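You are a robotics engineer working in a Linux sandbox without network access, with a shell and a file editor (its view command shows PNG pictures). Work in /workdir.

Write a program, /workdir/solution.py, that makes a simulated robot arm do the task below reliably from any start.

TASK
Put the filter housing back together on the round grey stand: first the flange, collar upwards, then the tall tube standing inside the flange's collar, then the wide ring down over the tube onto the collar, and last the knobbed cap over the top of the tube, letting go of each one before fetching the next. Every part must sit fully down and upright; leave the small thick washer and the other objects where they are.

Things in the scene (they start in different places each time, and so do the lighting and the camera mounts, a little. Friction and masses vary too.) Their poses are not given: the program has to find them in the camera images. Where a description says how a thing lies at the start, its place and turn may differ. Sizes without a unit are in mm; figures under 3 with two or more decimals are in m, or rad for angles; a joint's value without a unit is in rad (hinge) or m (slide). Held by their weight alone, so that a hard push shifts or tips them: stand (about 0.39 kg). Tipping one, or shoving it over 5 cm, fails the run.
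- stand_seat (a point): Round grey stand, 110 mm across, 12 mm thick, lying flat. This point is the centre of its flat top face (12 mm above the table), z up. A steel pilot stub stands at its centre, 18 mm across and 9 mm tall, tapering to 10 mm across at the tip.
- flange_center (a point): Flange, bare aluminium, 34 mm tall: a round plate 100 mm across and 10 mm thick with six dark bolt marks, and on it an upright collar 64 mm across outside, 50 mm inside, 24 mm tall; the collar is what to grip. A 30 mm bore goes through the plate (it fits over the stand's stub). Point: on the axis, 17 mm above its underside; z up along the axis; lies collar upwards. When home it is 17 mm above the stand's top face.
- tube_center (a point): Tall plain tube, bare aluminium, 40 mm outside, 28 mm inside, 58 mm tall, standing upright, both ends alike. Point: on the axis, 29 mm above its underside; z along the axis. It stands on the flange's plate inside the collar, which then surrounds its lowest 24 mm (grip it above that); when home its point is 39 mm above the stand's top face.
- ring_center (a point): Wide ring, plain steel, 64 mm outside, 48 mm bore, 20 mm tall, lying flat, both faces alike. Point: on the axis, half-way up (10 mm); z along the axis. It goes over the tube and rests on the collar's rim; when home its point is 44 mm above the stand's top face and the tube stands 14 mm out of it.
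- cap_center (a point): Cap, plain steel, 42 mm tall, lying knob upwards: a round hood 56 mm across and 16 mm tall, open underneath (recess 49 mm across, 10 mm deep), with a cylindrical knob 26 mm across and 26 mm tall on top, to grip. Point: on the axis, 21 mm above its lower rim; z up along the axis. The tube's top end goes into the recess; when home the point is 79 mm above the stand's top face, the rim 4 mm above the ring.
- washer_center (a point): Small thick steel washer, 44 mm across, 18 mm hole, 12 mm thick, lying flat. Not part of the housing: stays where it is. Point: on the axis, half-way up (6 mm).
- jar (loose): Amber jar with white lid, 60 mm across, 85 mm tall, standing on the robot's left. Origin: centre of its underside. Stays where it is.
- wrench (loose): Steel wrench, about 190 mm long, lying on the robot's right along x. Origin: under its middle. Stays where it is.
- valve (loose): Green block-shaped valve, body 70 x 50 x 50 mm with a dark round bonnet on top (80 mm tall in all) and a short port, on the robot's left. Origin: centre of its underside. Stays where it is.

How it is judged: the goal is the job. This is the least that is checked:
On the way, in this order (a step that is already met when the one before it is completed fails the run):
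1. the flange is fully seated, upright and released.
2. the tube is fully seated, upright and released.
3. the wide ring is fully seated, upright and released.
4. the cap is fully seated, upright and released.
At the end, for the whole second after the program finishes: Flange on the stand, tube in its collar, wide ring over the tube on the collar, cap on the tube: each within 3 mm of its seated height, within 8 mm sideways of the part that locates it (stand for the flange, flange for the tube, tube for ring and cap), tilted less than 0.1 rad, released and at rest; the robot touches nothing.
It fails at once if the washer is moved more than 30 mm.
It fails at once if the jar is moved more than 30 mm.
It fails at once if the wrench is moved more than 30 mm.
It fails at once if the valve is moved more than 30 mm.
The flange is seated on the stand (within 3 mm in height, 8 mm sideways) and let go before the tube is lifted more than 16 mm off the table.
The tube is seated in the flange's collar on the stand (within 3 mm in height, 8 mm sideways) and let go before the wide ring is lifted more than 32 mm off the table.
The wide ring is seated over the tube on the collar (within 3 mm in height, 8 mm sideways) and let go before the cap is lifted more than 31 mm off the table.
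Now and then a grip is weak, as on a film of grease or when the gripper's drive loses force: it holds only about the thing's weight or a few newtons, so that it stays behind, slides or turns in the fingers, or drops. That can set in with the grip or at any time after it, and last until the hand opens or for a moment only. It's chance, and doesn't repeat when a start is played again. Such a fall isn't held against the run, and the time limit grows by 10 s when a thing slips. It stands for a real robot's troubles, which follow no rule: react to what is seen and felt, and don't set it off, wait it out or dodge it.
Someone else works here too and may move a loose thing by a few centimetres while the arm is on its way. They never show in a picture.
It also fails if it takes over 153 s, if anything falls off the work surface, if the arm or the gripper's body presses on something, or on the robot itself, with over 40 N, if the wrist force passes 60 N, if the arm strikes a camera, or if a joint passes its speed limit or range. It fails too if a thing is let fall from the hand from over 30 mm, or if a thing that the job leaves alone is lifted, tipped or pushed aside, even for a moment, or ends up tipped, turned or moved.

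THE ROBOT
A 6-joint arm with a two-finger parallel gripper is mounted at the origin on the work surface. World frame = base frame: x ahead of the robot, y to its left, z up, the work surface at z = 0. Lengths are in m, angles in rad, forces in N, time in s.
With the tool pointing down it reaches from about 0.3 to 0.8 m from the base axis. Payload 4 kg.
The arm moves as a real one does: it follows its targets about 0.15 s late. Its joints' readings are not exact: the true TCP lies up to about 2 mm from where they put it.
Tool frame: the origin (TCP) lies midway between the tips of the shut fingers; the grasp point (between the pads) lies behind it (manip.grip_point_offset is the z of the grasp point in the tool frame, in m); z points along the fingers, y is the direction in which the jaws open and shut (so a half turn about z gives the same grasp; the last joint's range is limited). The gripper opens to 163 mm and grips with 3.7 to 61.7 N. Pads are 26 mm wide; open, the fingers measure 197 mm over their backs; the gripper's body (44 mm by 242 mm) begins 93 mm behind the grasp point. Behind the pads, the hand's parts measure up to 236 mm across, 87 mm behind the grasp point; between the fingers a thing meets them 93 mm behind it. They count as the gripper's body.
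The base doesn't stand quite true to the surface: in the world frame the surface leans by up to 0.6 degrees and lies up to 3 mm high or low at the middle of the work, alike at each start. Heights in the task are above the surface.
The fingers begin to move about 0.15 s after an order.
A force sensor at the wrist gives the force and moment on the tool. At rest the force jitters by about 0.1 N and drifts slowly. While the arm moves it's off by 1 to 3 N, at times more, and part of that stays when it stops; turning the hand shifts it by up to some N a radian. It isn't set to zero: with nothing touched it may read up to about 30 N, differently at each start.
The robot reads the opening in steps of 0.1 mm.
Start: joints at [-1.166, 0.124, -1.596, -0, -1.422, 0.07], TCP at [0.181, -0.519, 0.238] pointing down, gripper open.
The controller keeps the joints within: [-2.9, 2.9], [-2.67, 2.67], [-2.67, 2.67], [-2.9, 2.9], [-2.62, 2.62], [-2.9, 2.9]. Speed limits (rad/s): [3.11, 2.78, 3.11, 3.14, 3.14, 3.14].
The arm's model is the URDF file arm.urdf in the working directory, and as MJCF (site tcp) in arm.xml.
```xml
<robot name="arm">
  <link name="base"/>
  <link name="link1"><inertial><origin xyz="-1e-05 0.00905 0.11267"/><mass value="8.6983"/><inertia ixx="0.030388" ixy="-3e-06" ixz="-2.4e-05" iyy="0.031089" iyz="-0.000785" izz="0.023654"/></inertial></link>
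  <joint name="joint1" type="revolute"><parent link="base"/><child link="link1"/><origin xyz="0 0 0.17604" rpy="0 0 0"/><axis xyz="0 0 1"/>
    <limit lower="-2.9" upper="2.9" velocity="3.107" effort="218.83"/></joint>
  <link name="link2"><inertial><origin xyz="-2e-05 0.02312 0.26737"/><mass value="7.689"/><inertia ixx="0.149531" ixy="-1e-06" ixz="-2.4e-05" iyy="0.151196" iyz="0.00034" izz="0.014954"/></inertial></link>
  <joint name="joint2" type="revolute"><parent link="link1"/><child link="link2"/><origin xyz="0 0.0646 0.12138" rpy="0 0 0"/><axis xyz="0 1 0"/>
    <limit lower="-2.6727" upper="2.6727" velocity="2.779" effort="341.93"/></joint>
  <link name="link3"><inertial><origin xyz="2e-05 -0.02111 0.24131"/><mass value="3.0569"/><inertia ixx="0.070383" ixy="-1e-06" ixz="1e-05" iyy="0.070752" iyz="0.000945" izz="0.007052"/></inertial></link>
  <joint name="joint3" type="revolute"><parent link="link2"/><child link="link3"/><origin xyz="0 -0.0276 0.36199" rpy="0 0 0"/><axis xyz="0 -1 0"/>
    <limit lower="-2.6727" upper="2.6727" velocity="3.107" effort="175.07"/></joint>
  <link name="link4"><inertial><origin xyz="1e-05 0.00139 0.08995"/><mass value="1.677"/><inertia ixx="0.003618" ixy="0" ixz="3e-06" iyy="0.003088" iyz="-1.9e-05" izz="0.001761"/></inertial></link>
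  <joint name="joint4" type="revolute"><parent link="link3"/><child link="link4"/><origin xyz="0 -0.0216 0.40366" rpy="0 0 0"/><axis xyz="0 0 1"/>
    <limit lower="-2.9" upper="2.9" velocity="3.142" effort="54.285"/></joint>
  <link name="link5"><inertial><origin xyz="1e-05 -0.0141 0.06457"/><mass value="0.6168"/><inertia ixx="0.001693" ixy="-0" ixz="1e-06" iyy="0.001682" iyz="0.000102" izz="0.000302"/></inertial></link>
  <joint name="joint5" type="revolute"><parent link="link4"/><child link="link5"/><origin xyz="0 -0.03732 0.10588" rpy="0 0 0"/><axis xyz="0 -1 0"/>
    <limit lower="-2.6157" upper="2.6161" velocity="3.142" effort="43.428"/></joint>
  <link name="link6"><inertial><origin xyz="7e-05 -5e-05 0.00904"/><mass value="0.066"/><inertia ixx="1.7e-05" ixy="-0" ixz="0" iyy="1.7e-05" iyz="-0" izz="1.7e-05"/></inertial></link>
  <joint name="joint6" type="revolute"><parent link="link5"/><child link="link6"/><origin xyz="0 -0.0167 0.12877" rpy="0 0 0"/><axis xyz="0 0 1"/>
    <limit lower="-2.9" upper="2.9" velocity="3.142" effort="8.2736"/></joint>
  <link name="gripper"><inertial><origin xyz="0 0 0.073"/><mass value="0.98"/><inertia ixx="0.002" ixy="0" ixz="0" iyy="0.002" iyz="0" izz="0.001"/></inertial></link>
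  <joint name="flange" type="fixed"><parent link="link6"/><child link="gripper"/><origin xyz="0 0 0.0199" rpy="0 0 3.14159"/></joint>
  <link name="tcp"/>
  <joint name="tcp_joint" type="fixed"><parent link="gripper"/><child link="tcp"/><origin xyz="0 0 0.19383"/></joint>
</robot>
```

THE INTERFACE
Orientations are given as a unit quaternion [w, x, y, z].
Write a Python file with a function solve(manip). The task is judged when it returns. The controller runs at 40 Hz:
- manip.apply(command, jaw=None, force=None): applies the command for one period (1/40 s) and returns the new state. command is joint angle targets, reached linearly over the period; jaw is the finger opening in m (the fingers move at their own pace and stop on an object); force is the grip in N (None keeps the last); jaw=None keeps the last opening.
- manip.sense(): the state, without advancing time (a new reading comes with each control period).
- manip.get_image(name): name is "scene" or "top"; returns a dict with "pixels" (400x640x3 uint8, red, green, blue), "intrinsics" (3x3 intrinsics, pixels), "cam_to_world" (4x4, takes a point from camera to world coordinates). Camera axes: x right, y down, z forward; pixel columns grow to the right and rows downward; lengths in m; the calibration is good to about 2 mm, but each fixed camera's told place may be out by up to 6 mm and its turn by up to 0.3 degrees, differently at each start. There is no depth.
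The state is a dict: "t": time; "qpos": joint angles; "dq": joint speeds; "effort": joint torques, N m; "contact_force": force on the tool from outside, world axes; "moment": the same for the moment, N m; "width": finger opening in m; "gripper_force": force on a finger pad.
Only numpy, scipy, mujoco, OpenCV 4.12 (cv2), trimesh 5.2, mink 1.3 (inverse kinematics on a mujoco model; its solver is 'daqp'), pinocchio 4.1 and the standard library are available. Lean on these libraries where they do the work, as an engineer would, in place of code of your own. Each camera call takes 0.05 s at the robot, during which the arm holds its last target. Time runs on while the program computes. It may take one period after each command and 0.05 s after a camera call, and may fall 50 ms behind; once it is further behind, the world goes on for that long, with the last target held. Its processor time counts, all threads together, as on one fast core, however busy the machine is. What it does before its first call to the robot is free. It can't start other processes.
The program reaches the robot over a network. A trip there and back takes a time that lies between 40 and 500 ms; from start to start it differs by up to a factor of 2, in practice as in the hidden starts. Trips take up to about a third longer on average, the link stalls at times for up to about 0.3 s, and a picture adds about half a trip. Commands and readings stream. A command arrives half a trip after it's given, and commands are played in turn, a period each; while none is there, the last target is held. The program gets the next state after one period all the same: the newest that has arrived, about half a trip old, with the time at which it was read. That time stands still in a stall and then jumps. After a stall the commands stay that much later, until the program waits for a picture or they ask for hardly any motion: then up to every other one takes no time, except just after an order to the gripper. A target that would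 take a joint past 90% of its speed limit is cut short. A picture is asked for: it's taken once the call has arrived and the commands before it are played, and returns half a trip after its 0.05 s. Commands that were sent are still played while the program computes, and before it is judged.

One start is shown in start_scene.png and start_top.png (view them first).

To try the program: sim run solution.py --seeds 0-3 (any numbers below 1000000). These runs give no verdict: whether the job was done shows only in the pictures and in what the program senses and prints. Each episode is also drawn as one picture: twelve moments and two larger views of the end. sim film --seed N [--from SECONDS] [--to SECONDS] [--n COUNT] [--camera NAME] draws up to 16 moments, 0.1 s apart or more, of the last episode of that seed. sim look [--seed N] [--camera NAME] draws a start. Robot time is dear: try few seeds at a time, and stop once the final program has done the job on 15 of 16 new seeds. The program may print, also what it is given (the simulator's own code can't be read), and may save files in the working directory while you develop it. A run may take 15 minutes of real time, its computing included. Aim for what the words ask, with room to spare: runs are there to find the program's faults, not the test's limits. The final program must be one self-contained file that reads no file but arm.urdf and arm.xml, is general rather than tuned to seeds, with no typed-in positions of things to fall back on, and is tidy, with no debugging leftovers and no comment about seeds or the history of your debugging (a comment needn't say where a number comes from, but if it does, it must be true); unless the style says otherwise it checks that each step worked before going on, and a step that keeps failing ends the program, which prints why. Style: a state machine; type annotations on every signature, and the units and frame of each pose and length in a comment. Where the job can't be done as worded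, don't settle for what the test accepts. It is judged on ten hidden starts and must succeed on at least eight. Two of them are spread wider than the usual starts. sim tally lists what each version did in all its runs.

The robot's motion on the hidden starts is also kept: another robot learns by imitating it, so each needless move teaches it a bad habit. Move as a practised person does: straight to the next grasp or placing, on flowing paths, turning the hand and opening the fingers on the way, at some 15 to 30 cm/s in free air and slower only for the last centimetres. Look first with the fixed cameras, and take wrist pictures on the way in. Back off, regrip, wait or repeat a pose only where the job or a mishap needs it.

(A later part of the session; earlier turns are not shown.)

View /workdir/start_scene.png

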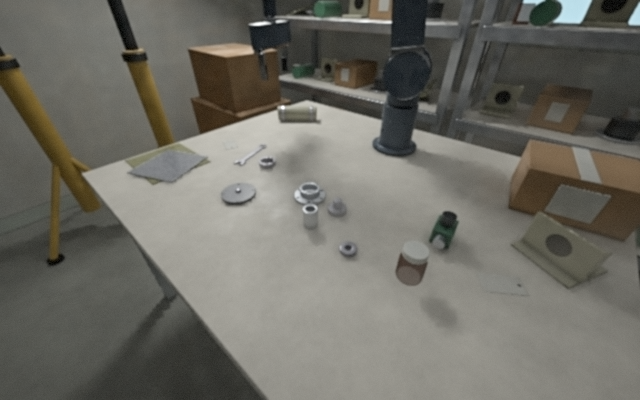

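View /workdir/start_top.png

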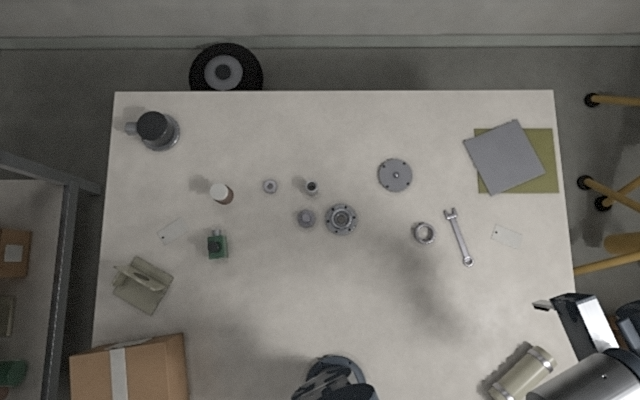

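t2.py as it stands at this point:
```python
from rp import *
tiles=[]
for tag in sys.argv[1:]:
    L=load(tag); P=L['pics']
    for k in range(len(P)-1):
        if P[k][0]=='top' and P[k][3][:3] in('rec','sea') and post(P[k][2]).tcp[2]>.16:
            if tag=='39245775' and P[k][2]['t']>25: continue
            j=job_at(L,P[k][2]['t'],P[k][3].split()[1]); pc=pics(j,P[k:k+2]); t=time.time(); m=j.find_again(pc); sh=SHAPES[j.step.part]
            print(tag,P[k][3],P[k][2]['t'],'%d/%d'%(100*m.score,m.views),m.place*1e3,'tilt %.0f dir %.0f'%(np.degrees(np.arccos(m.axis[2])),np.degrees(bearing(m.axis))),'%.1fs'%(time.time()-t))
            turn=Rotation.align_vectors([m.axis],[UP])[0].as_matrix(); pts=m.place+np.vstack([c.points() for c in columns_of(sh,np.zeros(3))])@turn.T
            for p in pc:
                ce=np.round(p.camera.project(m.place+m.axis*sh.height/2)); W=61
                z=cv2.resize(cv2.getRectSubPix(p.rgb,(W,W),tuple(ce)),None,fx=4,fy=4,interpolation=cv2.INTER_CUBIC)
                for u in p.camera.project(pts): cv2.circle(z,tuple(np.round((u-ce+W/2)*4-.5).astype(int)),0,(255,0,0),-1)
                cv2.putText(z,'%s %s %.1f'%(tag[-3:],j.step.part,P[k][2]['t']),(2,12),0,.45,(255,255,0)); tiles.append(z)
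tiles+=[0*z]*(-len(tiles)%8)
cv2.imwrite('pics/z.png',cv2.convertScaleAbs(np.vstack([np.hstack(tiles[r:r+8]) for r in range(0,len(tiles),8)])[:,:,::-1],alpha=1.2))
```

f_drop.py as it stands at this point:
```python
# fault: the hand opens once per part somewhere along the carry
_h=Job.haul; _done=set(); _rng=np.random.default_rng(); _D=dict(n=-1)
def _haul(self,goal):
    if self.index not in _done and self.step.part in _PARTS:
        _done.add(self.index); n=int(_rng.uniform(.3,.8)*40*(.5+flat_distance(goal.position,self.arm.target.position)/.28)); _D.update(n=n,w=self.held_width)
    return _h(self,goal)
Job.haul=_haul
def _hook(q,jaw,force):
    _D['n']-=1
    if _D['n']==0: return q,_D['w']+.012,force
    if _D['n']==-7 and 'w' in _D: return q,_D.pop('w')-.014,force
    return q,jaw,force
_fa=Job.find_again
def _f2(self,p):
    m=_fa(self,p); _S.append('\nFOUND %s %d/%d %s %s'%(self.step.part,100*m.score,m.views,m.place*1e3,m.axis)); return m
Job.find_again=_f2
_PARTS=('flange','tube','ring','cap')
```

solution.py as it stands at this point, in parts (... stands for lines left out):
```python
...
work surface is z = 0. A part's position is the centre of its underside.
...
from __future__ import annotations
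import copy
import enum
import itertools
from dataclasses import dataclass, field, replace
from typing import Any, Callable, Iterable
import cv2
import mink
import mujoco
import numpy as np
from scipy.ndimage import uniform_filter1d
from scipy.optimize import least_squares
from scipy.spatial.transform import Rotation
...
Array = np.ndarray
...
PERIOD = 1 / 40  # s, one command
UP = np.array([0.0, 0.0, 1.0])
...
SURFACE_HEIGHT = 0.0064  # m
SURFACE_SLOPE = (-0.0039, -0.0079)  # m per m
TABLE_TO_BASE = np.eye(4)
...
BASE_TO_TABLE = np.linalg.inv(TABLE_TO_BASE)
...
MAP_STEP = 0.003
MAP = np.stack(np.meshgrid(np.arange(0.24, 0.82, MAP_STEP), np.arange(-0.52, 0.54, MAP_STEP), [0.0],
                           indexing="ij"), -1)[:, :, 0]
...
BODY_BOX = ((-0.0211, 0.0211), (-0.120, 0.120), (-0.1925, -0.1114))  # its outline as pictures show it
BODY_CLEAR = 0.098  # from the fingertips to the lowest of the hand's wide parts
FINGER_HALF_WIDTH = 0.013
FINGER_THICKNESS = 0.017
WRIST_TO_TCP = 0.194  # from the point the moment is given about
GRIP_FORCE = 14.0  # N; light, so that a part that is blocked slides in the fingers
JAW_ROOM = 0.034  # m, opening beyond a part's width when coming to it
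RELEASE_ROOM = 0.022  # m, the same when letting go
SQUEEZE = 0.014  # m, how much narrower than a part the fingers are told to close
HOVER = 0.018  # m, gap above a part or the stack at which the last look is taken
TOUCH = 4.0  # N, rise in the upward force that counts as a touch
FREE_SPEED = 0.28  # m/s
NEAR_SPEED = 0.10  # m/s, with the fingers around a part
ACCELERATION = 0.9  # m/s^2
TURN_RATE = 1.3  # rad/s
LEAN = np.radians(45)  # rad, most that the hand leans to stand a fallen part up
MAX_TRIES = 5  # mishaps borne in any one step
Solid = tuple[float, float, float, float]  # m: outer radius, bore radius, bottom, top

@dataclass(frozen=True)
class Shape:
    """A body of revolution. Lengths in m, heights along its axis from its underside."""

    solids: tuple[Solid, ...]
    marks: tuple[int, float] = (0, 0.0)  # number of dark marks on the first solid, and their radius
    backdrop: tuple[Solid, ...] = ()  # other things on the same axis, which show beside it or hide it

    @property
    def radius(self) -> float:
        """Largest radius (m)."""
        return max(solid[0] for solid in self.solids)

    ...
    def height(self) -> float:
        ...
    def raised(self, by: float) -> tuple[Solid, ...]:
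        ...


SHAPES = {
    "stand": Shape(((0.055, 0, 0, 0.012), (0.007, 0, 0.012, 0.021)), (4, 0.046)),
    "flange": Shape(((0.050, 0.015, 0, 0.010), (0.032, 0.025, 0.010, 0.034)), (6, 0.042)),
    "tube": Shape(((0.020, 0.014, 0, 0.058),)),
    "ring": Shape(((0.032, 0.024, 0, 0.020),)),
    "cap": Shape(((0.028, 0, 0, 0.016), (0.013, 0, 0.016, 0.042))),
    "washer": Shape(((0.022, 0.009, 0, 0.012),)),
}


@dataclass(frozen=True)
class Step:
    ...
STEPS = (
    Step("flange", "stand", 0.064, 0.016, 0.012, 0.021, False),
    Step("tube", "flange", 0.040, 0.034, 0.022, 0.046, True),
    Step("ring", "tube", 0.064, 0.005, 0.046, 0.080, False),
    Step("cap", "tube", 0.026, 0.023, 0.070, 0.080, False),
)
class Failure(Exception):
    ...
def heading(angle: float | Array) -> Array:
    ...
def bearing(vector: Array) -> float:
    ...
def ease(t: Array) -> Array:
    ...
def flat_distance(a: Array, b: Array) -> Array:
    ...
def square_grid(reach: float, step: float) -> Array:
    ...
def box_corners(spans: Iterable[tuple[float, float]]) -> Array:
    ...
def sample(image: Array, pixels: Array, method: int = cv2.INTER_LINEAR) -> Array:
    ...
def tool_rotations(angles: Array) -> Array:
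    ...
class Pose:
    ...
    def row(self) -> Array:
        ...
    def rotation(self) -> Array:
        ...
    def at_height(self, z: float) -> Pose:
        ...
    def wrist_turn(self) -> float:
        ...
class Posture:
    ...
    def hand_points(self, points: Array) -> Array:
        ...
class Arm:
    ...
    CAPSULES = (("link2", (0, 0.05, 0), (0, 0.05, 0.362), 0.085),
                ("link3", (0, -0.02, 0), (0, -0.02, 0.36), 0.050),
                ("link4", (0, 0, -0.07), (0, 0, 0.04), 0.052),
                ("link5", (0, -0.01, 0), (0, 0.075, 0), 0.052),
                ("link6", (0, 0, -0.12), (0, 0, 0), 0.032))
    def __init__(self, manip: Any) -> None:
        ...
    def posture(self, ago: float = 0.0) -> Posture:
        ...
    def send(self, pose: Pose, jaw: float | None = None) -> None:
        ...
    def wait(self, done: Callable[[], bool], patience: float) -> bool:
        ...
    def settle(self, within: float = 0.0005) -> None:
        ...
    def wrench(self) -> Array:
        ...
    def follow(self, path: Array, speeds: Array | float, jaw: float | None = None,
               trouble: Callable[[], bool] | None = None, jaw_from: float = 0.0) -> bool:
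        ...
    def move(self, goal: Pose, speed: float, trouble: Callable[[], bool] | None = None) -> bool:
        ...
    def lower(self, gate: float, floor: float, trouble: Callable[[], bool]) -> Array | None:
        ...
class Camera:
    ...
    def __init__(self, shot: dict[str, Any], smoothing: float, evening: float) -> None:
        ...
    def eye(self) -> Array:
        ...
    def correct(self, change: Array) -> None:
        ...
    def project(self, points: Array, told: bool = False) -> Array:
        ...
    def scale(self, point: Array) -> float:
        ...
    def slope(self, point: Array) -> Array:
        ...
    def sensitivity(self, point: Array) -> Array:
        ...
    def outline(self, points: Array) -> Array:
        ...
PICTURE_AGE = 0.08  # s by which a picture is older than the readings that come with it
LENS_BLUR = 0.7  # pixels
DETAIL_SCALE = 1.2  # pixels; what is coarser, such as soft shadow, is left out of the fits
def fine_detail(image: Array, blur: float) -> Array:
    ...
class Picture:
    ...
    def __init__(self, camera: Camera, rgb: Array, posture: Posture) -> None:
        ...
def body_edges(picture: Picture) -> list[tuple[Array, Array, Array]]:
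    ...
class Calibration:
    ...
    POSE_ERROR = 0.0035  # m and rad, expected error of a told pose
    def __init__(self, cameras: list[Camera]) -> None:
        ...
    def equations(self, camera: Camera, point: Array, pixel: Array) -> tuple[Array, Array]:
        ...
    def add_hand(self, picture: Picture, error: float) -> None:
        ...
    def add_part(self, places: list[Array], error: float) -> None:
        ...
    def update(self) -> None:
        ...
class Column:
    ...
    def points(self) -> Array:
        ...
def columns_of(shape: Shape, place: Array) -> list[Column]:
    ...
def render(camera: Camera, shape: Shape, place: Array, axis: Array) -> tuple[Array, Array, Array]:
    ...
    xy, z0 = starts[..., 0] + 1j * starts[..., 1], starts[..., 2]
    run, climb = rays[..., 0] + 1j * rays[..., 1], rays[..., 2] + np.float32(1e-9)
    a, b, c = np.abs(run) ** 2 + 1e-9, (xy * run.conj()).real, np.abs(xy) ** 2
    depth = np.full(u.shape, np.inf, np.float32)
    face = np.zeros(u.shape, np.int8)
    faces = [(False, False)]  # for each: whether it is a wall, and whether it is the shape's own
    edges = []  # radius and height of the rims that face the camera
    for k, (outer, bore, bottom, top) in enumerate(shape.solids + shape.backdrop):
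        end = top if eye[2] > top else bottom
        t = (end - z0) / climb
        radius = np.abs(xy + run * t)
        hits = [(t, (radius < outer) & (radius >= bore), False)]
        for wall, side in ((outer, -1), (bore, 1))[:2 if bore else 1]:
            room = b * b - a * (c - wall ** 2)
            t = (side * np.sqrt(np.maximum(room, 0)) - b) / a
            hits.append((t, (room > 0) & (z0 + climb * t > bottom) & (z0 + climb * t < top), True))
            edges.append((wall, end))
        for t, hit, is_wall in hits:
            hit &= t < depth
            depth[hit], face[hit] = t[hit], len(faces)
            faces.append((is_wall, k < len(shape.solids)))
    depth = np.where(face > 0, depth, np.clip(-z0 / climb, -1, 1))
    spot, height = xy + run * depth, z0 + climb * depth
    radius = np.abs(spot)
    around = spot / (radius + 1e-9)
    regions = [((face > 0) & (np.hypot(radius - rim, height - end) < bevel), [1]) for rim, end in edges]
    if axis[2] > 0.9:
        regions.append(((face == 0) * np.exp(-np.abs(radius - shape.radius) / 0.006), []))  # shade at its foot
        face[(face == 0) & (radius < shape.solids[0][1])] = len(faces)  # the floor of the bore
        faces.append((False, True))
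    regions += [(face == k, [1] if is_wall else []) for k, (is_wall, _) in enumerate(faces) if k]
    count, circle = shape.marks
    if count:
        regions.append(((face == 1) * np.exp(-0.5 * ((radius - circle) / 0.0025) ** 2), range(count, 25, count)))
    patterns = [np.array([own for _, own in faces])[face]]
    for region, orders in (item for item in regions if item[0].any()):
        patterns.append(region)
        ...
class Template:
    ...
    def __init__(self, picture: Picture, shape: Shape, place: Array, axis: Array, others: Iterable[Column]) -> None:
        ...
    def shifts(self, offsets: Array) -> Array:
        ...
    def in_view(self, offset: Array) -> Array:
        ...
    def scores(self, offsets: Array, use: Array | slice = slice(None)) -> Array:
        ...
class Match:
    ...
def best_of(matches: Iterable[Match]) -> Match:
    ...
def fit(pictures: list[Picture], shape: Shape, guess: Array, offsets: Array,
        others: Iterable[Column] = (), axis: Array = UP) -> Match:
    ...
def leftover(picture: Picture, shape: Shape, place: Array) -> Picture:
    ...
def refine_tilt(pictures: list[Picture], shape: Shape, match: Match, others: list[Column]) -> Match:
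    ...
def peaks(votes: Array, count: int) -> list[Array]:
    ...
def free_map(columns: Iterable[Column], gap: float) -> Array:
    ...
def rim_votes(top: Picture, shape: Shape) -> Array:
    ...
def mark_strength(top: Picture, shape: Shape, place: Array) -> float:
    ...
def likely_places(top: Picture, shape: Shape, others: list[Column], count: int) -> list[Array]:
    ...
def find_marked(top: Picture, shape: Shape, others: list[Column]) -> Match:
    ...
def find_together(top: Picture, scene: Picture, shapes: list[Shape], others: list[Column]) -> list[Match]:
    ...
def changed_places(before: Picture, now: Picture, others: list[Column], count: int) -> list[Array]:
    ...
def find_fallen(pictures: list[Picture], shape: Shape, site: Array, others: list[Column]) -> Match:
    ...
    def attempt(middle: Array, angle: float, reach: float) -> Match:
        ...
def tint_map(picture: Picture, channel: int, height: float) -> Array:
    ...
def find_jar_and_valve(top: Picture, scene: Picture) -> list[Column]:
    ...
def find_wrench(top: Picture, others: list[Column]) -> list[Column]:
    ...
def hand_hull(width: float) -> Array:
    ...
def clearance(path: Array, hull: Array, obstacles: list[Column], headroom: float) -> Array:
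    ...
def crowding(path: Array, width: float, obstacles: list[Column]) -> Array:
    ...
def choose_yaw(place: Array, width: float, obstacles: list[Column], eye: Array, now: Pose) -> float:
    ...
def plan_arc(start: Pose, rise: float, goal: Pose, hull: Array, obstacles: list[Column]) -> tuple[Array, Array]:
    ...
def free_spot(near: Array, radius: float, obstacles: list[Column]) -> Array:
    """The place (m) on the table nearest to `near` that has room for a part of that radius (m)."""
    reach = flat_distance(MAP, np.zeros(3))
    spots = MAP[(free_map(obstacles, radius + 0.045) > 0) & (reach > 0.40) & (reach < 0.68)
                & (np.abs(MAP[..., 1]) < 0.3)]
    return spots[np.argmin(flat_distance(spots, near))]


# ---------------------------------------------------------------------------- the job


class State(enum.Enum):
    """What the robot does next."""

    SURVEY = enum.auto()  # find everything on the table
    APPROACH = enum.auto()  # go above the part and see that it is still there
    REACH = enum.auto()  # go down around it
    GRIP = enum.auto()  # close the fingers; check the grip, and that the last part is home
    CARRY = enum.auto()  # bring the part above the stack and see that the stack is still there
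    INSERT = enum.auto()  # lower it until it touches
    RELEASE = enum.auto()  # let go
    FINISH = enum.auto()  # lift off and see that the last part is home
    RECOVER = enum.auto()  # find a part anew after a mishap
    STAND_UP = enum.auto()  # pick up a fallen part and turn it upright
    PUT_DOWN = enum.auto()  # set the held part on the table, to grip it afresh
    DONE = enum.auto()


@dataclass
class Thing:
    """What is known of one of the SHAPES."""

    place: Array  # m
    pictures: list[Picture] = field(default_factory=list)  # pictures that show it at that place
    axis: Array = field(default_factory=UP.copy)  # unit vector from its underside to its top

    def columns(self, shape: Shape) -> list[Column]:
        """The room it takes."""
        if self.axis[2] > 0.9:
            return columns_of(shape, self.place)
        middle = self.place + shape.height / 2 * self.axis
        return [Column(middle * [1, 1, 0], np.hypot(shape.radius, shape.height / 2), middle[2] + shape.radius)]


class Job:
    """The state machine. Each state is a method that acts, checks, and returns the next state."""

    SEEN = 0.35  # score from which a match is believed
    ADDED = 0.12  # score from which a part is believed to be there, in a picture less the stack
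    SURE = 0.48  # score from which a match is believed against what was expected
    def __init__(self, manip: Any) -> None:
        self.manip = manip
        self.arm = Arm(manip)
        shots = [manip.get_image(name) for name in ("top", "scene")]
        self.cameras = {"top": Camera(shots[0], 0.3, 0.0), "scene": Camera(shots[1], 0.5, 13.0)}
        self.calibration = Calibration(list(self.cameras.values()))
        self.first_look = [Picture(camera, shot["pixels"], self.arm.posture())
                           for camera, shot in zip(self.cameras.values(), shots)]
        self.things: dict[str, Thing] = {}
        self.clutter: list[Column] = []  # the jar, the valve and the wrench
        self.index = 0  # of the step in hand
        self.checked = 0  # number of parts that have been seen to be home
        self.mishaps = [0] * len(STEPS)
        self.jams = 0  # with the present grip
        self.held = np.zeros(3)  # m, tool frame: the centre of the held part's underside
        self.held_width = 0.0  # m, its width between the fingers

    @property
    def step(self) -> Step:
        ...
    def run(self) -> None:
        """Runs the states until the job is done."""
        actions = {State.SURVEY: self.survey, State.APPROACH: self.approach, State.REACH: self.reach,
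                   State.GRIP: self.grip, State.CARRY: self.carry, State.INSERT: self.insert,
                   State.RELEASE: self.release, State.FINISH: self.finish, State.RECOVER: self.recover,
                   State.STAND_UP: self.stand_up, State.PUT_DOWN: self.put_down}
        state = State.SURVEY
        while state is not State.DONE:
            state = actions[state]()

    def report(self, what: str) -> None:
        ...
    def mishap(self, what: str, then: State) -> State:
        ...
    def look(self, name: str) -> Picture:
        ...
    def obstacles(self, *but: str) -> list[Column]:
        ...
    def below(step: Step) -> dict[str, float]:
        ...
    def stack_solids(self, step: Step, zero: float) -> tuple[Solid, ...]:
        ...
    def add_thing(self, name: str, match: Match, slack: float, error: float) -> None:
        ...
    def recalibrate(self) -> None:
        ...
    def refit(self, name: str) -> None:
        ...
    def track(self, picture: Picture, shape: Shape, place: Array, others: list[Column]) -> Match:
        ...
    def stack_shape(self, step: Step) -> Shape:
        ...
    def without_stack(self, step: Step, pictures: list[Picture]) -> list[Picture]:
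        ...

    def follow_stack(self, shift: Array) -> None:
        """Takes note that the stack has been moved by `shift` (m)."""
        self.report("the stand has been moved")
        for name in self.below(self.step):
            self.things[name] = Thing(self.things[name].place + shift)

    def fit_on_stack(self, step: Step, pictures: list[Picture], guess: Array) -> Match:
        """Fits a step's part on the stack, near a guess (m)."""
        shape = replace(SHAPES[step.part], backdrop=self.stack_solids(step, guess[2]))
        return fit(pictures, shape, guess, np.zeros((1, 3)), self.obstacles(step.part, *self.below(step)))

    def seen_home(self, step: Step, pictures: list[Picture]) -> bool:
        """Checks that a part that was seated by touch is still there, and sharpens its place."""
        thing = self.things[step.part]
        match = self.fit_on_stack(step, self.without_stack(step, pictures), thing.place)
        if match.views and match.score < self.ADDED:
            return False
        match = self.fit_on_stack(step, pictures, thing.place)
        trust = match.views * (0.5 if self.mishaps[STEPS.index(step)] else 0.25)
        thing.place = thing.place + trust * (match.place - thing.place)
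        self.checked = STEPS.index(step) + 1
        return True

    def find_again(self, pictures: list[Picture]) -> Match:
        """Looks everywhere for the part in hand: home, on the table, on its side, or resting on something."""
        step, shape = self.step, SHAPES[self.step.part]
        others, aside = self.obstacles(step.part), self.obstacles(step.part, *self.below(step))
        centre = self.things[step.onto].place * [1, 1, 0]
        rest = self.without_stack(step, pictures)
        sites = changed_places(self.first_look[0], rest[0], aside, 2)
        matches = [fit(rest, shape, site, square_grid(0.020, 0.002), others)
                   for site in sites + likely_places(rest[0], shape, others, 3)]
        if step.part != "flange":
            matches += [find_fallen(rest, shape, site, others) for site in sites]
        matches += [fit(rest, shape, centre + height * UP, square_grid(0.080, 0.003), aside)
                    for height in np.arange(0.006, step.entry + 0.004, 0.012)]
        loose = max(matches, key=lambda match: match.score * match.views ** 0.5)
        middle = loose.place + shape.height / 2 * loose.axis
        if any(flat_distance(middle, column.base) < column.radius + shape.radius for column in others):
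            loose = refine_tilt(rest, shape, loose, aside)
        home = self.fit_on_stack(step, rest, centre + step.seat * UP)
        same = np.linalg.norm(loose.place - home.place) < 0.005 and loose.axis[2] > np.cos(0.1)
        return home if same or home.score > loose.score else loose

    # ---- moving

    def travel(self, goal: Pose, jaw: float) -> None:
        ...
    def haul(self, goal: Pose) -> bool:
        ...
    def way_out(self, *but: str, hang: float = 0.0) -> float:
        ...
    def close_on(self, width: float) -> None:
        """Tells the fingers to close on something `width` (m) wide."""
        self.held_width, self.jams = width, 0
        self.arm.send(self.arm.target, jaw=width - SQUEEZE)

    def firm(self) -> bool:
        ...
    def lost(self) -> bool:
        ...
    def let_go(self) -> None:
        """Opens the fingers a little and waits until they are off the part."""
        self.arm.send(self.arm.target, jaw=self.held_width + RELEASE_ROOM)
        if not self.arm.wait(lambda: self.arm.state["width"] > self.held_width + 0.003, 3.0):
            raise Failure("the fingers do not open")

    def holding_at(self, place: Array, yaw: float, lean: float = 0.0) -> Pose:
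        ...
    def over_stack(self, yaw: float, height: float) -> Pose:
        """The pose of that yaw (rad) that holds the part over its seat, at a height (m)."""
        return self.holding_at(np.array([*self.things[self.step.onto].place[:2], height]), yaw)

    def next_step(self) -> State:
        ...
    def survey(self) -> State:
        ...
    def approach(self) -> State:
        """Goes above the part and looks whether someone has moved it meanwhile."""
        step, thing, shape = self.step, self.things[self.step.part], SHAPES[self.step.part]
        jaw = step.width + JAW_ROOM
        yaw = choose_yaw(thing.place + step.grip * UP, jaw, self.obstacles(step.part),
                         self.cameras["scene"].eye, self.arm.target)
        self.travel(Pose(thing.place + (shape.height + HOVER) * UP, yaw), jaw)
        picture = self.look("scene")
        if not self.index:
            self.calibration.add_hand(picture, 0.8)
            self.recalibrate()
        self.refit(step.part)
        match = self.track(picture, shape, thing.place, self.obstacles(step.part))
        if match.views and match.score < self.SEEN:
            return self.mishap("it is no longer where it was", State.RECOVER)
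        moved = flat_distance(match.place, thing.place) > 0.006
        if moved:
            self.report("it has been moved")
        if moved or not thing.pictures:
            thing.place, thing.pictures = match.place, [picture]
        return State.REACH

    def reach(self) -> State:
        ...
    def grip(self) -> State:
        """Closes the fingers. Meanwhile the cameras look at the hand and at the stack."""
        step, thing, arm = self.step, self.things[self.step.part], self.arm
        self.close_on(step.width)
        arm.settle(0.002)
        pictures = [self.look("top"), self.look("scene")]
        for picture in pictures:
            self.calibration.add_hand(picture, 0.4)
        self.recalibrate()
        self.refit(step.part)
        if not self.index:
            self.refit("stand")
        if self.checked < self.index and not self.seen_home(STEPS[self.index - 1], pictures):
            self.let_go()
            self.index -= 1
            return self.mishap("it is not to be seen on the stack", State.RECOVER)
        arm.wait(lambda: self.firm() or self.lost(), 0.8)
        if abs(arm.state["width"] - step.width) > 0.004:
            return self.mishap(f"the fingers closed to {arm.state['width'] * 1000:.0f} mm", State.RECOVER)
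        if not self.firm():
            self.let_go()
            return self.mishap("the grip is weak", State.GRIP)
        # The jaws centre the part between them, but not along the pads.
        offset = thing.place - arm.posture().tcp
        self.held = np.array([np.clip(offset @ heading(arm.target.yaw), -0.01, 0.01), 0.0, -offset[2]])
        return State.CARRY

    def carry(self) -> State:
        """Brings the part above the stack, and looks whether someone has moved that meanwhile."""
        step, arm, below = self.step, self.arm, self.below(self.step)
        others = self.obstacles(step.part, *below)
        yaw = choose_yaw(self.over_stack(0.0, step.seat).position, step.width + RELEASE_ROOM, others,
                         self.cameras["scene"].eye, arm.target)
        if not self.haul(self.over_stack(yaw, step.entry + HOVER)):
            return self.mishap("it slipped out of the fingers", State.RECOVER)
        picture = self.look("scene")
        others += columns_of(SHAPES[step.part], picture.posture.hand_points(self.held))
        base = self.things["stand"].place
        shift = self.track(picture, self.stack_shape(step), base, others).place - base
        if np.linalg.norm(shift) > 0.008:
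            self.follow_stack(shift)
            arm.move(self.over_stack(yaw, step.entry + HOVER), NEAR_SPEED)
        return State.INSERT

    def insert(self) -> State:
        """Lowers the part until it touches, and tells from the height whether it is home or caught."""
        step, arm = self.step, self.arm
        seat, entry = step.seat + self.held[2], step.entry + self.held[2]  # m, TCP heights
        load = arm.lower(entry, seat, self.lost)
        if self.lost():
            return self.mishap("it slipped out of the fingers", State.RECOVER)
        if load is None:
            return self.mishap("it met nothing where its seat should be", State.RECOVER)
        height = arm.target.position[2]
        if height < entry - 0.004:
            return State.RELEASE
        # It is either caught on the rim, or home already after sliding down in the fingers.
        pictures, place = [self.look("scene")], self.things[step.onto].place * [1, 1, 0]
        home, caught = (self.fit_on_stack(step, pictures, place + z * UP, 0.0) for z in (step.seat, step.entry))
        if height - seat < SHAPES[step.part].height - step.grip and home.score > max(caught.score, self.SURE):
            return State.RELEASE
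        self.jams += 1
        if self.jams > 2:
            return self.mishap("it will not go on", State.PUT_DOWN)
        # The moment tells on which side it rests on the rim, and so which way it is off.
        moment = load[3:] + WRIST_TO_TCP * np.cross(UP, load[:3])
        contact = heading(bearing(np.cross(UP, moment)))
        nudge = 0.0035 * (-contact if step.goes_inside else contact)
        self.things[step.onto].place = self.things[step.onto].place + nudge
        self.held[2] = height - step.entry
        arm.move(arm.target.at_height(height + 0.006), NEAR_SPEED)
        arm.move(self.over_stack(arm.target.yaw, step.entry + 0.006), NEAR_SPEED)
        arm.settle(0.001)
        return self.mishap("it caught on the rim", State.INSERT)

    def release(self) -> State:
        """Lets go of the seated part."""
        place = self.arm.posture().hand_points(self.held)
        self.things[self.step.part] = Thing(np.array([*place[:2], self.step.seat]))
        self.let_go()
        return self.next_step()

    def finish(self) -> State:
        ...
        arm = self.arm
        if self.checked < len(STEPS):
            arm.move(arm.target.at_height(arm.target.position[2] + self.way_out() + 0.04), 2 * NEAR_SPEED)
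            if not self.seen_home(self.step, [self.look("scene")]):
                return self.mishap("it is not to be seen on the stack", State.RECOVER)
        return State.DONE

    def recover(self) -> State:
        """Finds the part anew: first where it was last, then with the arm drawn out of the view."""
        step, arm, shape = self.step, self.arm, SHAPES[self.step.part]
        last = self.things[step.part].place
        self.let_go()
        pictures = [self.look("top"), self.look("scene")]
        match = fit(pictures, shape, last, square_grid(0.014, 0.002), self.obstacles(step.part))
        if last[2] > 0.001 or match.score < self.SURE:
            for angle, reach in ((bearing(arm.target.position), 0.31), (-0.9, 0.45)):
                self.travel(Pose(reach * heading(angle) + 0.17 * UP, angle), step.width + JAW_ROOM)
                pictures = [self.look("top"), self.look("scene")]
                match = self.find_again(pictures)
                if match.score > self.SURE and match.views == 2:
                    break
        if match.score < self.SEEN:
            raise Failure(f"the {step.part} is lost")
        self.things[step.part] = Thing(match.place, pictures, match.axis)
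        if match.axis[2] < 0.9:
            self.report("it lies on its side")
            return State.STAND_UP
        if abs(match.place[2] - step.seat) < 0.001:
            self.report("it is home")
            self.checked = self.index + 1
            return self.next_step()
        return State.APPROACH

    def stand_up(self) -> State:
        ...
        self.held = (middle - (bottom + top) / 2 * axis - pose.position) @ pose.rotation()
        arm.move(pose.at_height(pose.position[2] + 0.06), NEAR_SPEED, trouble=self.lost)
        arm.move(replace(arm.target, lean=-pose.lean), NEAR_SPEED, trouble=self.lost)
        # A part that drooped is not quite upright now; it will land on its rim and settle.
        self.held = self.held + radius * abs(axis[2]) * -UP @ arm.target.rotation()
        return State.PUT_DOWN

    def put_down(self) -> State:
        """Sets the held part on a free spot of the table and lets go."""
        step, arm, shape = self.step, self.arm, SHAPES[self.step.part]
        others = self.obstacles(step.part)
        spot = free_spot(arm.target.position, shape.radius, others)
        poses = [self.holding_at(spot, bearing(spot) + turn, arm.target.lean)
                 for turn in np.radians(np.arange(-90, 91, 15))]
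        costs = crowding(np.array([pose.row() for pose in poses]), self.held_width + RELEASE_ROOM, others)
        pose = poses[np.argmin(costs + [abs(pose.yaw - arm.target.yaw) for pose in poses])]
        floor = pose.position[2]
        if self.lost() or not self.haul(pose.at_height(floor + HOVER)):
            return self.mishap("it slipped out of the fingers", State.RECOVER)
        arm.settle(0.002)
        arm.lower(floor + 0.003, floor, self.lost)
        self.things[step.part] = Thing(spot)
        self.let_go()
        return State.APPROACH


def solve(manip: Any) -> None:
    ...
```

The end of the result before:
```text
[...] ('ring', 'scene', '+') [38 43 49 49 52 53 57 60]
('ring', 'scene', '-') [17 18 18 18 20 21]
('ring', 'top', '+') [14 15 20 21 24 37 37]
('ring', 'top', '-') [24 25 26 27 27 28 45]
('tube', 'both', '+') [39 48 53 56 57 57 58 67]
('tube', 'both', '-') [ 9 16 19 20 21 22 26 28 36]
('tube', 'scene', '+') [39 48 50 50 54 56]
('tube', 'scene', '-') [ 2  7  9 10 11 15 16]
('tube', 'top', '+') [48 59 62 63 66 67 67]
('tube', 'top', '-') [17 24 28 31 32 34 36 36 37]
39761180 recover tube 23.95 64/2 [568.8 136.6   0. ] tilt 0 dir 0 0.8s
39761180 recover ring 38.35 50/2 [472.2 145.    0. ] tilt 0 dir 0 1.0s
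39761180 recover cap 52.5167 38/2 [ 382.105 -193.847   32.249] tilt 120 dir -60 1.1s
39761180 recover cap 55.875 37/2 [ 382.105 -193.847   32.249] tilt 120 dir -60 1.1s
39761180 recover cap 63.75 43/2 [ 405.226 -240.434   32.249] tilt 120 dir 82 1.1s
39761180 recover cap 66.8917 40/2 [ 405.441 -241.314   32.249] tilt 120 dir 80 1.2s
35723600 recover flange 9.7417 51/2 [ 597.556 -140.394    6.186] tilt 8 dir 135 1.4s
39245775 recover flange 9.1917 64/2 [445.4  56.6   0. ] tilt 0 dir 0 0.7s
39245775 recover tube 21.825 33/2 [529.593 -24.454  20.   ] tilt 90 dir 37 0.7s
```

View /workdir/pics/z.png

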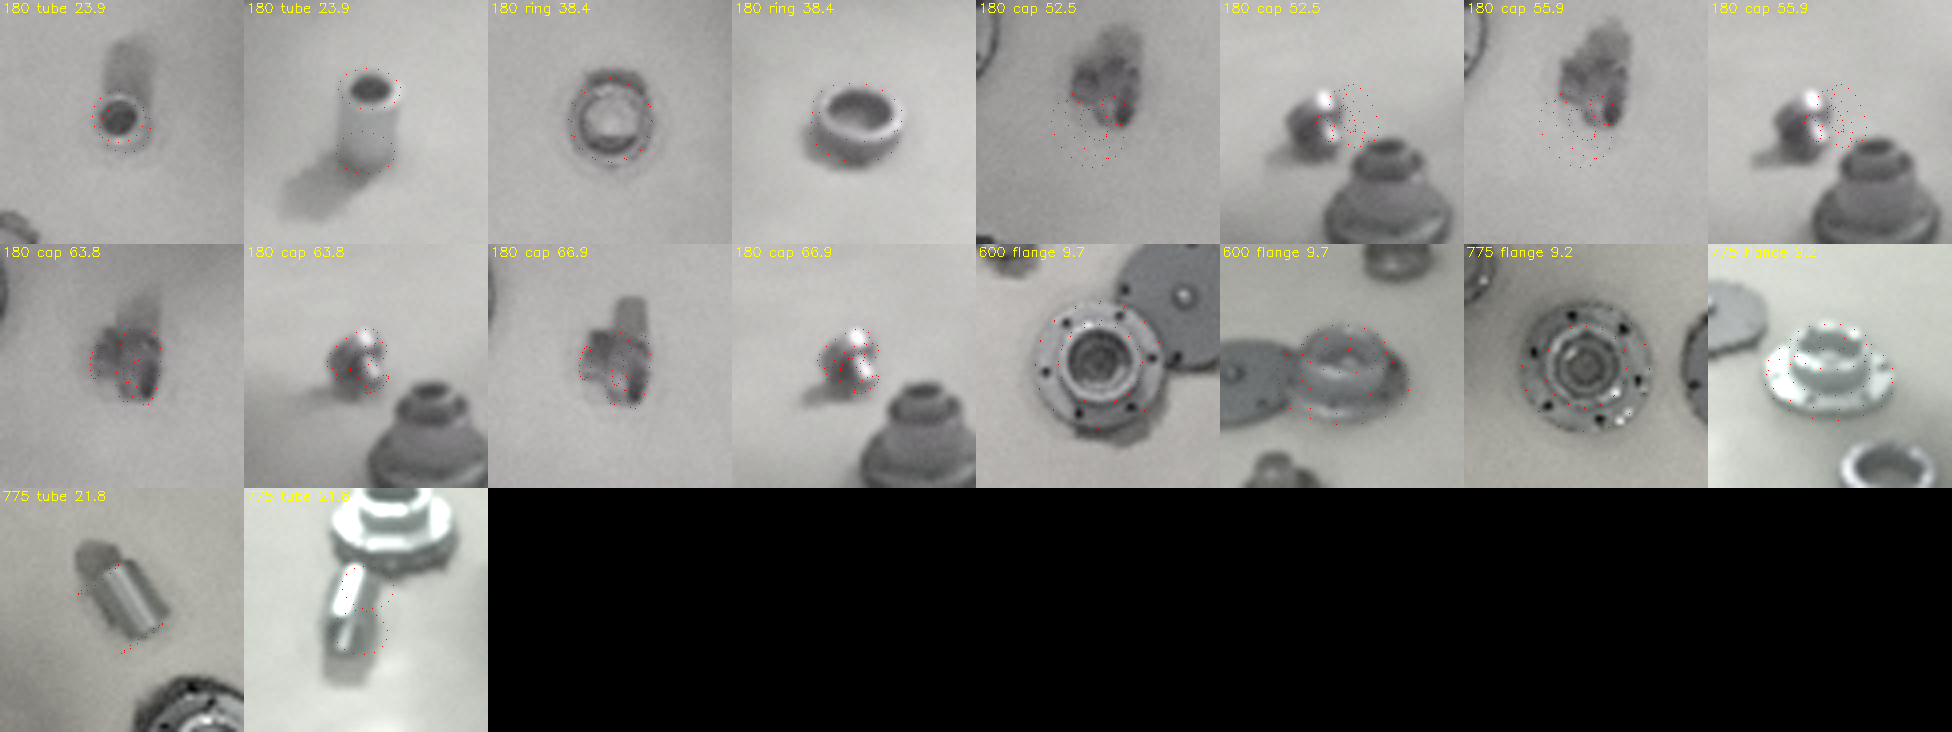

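```bash
cd /workdir; python - <<'E'
s=open('solution.py').read()
def cut(a,b,new):
    global s
    i=s.index(a); j=s.index(b,i) if b else len(s); s=s[:i]+new+s[j:]
def rep(a,b):
    global s
    assert a in s,a
    s=s.replace(a,b)
rep("    regions += [(face == k, [1] if is_wall else []) for","    streaks = [1] if axis[2] > 0.7 else range(1, 7)  # a wall that lies on its side mirrors the lamps\n    regions += [(face == k, streaks if is_wall else []) for")
rep("    backdrop: tuple[Solid, ...] = ()  # other","    recess: tuple[float, float] = (0.0, 0.0)  # radius and depth of a hollow in its underside\n    backdrop: tuple[Solid, ...] = ()  # other")
rep("(0.013, 0, 0.016, 0.042))),","(0.013, 0, 0.016, 0.042)), recess=(0.0245, 0.010)),")
rep('''    for k, (outer, bore, bottom, top) in enumerate(shape.solids + shape.backdrop):
''','''    solids = shape.solids
    if shape.recess[0] and eye[2] < 0:
        (outer, _, _, top), (bore, deep) = solids[0], shape.recess
        solids = ((outer, bore, 0.0, deep), (outer, 0.0, deep, top), *solids[1:])
    for k, (outer, bore, bottom, top) in enumerate(solids + shape.backdrop):
''')
rep("k < len(shape.solids))","k < len(solids))")
rep("    if axis[2] > 0.9:\n        regions.append(((face == 0)","    if axis[2] > 0.7:\n        regions.append(((face == 0)")
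rep("ADDED = 0.12","ADDED = 0.27")
rep("match = self.fit_on_stack(step, self.without_stack(step, pictures), thing.place)","match = self.fit_on_stack(step, self.without_stack(step, pictures[-1:]), thing.place)")
rep('''        """Checks that a part that was seated by touch is still there, and sharpens its place."""''','''        """Checks that a part that was seated by touch is still there, and sharpens its place.

        The last picture is the scene camera's, which shows the stack from the side.
        """''')
rep('''        same = np.linalg.norm(loose.place - home.place) < 0.005 and loose.axis[2] > np.cos(0.1)
        return home if same or home.score > loose.score else loose
''','''        same = np.linalg.norm(loose.place - home.place) < 0.005 and loose.axis[2] > np.cos(0.1)
        side = self.fit_on_stack(step, rest[1:], home.place)
        if same or (max(home.score, side.score) > loose.score and (side.score > self.ADDED or not side.views)):
            return replace(home, score=max(home.score, side.score))
        return loose
''')
# states
rep("    RECOVER = enum.auto()  # find a part anew after a mishap\n    STAND_UP = enum.auto()  # pick up a fallen part and turn it upright","    GLANCE = enum.auto()  # after a slip, look whether the part just stayed behind\n    SEARCH = enum.auto()  # draw the arm out of the view and find the part anew\n    STAND_UP = enum.auto()  # pick up a fallen or leaning part and turn it upright")
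rep("State.RECOVER: self.recover,\n                   State.STAND_UP: self.stand_up,","State.GLANCE: self.glance,\n                   State.SEARCH: self.search, State.STAND_UP: self.stand_up,")
rep('''self.over_stack(yaw, step.entry + HOVER)):
            return self.mishap("it slipped out of the fingers", State.RECOVER)''','''self.over_stack(yaw, step.entry + HOVER)):
            return self.mishap("it slipped out of the fingers", State.GLANCE)''')
s=s.replace("State.RECOVER","State.SEARCH")
rep('''            return self.mishap("it met nothing where its seat should be", State.SEARCH)''','''            self.checked = max(self.index - 1, 0)
            return self.mishap("it met nothing where its seat should be", State.PUT_DOWN)''')
rep("        self.held_width = 0.0  # m, its width between the fingers\n","        self.held_width = 0.0  # m, its width between the fingers\n        self.nudge = np.zeros(3)  # m, correction to the aim that the jams with this grip have taught\n")
rep("self.held_width, self.jams = width, 0","self.held_width, self.jams, self.nudge = width, 0, np.zeros(3)")
rep("return self.holding_at(np.array([*self.things[self.step.onto].place[:2], height]), yaw)","return self.holding_at(self.things[self.step.onto].place * [1, 1, 0] + self.nudge + height * UP, yaw)")
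rep('''            self.refit("stand")
''','''            self.refit("stand")
            self.check_stack(pictures, 0.004)
''')
rep('''    def fit_on_stack(''','''    def check_stack(self, pictures: list[Picture], least: float) -> None:
        """Follows the stack if both cameras' pictures show that it has shifted by more than `least` (m)."""
        step, base = self.step, self.things["stand"].place
        others = self.obstacles(*self.below(step))
        match = fit(pictures, self.stack_shape(step), base, square_grid(0.014, 0.002), others)
        if match.views == 2 and match.score > self.SURE and flat_distance(match.place, base) > least:
            self.follow_stack(match.place - base)

    def fit_on_stack(''')
cut("        # It is either caught on the rim","    def release(",'''        # It is either caught on the rim, or home already after sliding down in the fingers.
        pictures, place = [self.look("scene")], arm.posture().hand_points(self.held) * [1, 1, 0]
        home, caught = (self.fit_on_stack(step, pictures, place + z * UP) for z in (step.seat, step.entry))
        can_be_home = height - seat < SHAPES[step.part].height - step.grip
        if can_be_home and caught.views and home.score > max(caught.score, self.SURE):
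            return State.RELEASE
        self.jams += 1
        if self.jams > 3:
            return self.mishap("it will not go on", State.PUT_DOWN)
        # The moment tells on which side it rests on the rim, and so which way it is off.
        load = arm.wrench()
        self.held[2] = arm.posture().tcp[2] - step.entry
        arm.move(arm.target.at_height(height + 0.005), NEAR_SPEED)
        arm.settle(0.001)
        load = load - arm.wrench()
        moment = load[3:] + (WRIST_TO_TCP + self.held[2]) * np.cross(UP, load[:3])
        contact = heading(bearing(np.cross(UP, moment)))
        self.nudge = self.nudge + 0.004 * (-contact if step.goes_inside else contact)
        arm.move(self.over_stack(arm.target.yaw, step.entry + 0.005), NEAR_SPEED)
        self.report("it caught on the rim")
        return State.INSERT

''')
cut("    def recover(","    def put_down(",'''    def glance(self) -> State:
        """Looks for the slipped part where it was picked up, without moving the arm."""
        step, last = self.step, self.things[self.step.part].place
        self.let_go()
        pictures = [self.look("top"), self.look("scene")]
        match = fit(pictures, SHAPES[step.part], last, square_grid(0.014, 0.002), self.obstacles(step.part))
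        if match.score < self.SURE:
            return State.SEARCH
        self.things[step.part] = Thing(match.place, pictures)
        return State.APPROACH

    def search(self) -> State:
        """Draws the arm back, or else aside, and finds the part wherever and however it lies."""
        step, arm = self.step, self.arm
        self.let_go()
        self.things.pop(step.part, None)
        for angle, reach in ((bearing(arm.target.position), 0.31), (-0.9, 0.45)):
            self.travel(Pose(reach * heading(angle) + 0.17 * UP, angle), step.width + JAW_ROOM)
            arm.settle(0.003)
            pictures = [self.look("top"), self.look("scene")]
            self.check_stack(pictures, 0.003)
            match = self.find_again(pictures)
            if match.score > self.SEEN and match.views == 2:
                break
        if match.score < self.ADDED:
            raise Failure(f"the {step.part} is lost")
        self.things[step.part] = Thing(match.place, pictures, match.axis)
        centre = self.things[step.onto].place * [1, 1, 0]
        upright = match.axis[2] > np.cos(0.06)
        if upright and abs(match.place[2] - step.seat) < 0.001 and flat_distance(match.place, centre) < 0.007:
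            self.report("it is home")
            self.checked = self.index + 1
            return self.next_step()
        if upright and match.place[2] < 0.003:
            self.things[step.part] = Thing(match.place * [1, 1, 0], pictures)
            return State.APPROACH
        self.report("it lies on its side" if match.axis[2] < 0.7 else "it rests on something")
        return State.STAND_UP

    def stand_up(self) -> State:
        """Grips a part with the hand leaning towards its top, lifts it, and leans back until it is upright."""
        step, arm, thing = self.step, self.arm, self.things[self.step.part]
        shape, others = SHAPES[step.part], self.obstacles(step.part)
        radius, _, bottom, top = shape.solids[0]
        fallen = thing.axis[2] < 0.7
        # A fallen part is gripped at its widest stretch, and any other in the usual way.
        width, along, depth = (2 * radius, (bottom + top) / 2, 0.006) if fallen else (step.width, step.grip, 0.0)
        point = thing.place + along * thing.axis
        options = []
        for axis in (thing.axis, -thing.axis)[:2 if fallen and len(shape.solids) == 1 else 1]:
            tilt = float(np.arccos(np.clip(axis[2], -1, 1)))
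            turn = (bearing(axis) - bearing(point) + np.pi / 2) % np.pi - np.pi / 2
            side = 1 if heading(bearing(point) + turn) @ axis > 0 else -1
            pose = Pose(point, bearing(point) + turn, side * min(tilt, LEAN))
            pose = replace(pose, position=point + depth * pose.rotation()[:, 2])
            options.append((crowding(pose.row()[None], width + JAW_ROOM, others)[0], pose, axis, side * tilt))
        _, pose, axis, tilt = min(options, key=lambda option: option[0])
        room = clearance(pose.row()[None], hand_hull(width), others, 0.0)[0]
        if room < 0:
            raise Failure(f"the {step.part} lies where the hand cannot get at it")
        above = pose.at_height(max(column.top for column in thing.columns(shape)) + HOVER + 0.010)
        self.travel(above, width + float(np.clip(2 * room - 0.006, 0.012, JAW_ROOM)))
        unloaded = arm.wrench()[2]
        if not arm.move(pose, NEAR_SPEED / 3, trouble=lambda: arm.wrench()[2] - unloaded > 2 * TOUCH):
            arm.move(above, NEAR_SPEED)
            return self.mishap("the fingers met something on the way down", State.SEARCH)
        self.close_on(width)
        arm.wait(lambda: self.firm() or self.lost(), 1.5)
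        if not self.firm():
            self.let_go()
            arm.move(above, NEAR_SPEED)
            return self.mishap("the fingers missed it", State.SEARCH)
        self.held = (point - along * axis - pose.position) @ pose.rotation()
        lean = float(np.clip(pose.lean - tilt, -LEAN, LEAN))
        lift = max(self.way_out(step.part, hang=self.held[2]), 0.05)
        if arm.move(pose.at_height(pose.position[2] + lift), NEAR_SPEED, trouble=self.lost):
            arm.move(replace(arm.target, lean=lean), NEAR_SPEED, trouble=self.lost)
        # What tilt is left makes it land on its rim, from where it settles by itself.
        self.held = self.held - radius * abs(np.sin(pose.lean - tilt - lean)) * UP @ arm.target.rotation()
        return State.PUT_DOWN

''')
rep("        if self.axis[2] > 0.9:\n            return columns_of","        if self.axis[2] > 0.95:\n            return columns_of")
rep('''        self.arm.send(self.arm.target, jaw=self.held_width + RELEASE_ROOM)
''','''        self.arm.send(self.arm.target, jaw=max(self.held_width + RELEASE_ROOM, self.arm.state["width"] + 0.004))
''')
rep("        self.things.pop(step.part, None)\n","")
open('solution.py','w').write(s)
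s=open('f_drop.py').read()
s=s.replace("uniform(.3,.8)","uniform(.45,.95)")
open('f_drop.py','w').write(s)
E
export OPENBLAS_NUM_THREADS=1; python t2.py 39761180 35723600 39245775
```

View /workdir/pics/z.png

```text
39761180 recover tube 23.95 64/2 [568.8 136.6   0. ] tilt 0 dir 0 1.0s
39761180 recover ring 38.35 50/2 [472.2 145.    0. ] tilt 0 dir 0 1.2s
39761180 recover cap 52.5167 60/2 [ 412.441 -230.114   32.249] tilt 120 dir 80 1.9s
39761180 recover cap 55.875 60/2 [ 411.663 -229.559   32.249] tilt 120 dir 78 2.0s
39761180 recover cap 63.75 65/2 [ 406.026 -240.634   32.249] tilt 120 dir 82 1.9s
39761180 recover cap 66.8917 65/2 [ 401.463 -240.159   32.249] tilt 120 dir 78 1.9s
35723600 recover flange 9.7417 51/2 [ 597.556 -140.394    6.186] tilt 8 dir 135 1.4s
39245775 recover flange 9.1917 64/2 [445.4  56.6   0. ] tilt 0 dir 0 0.7s
39245775 recover tube 21.825 56/2 [535.445 -30.834  20.   ] tilt 90 dir 35 1.0s
```

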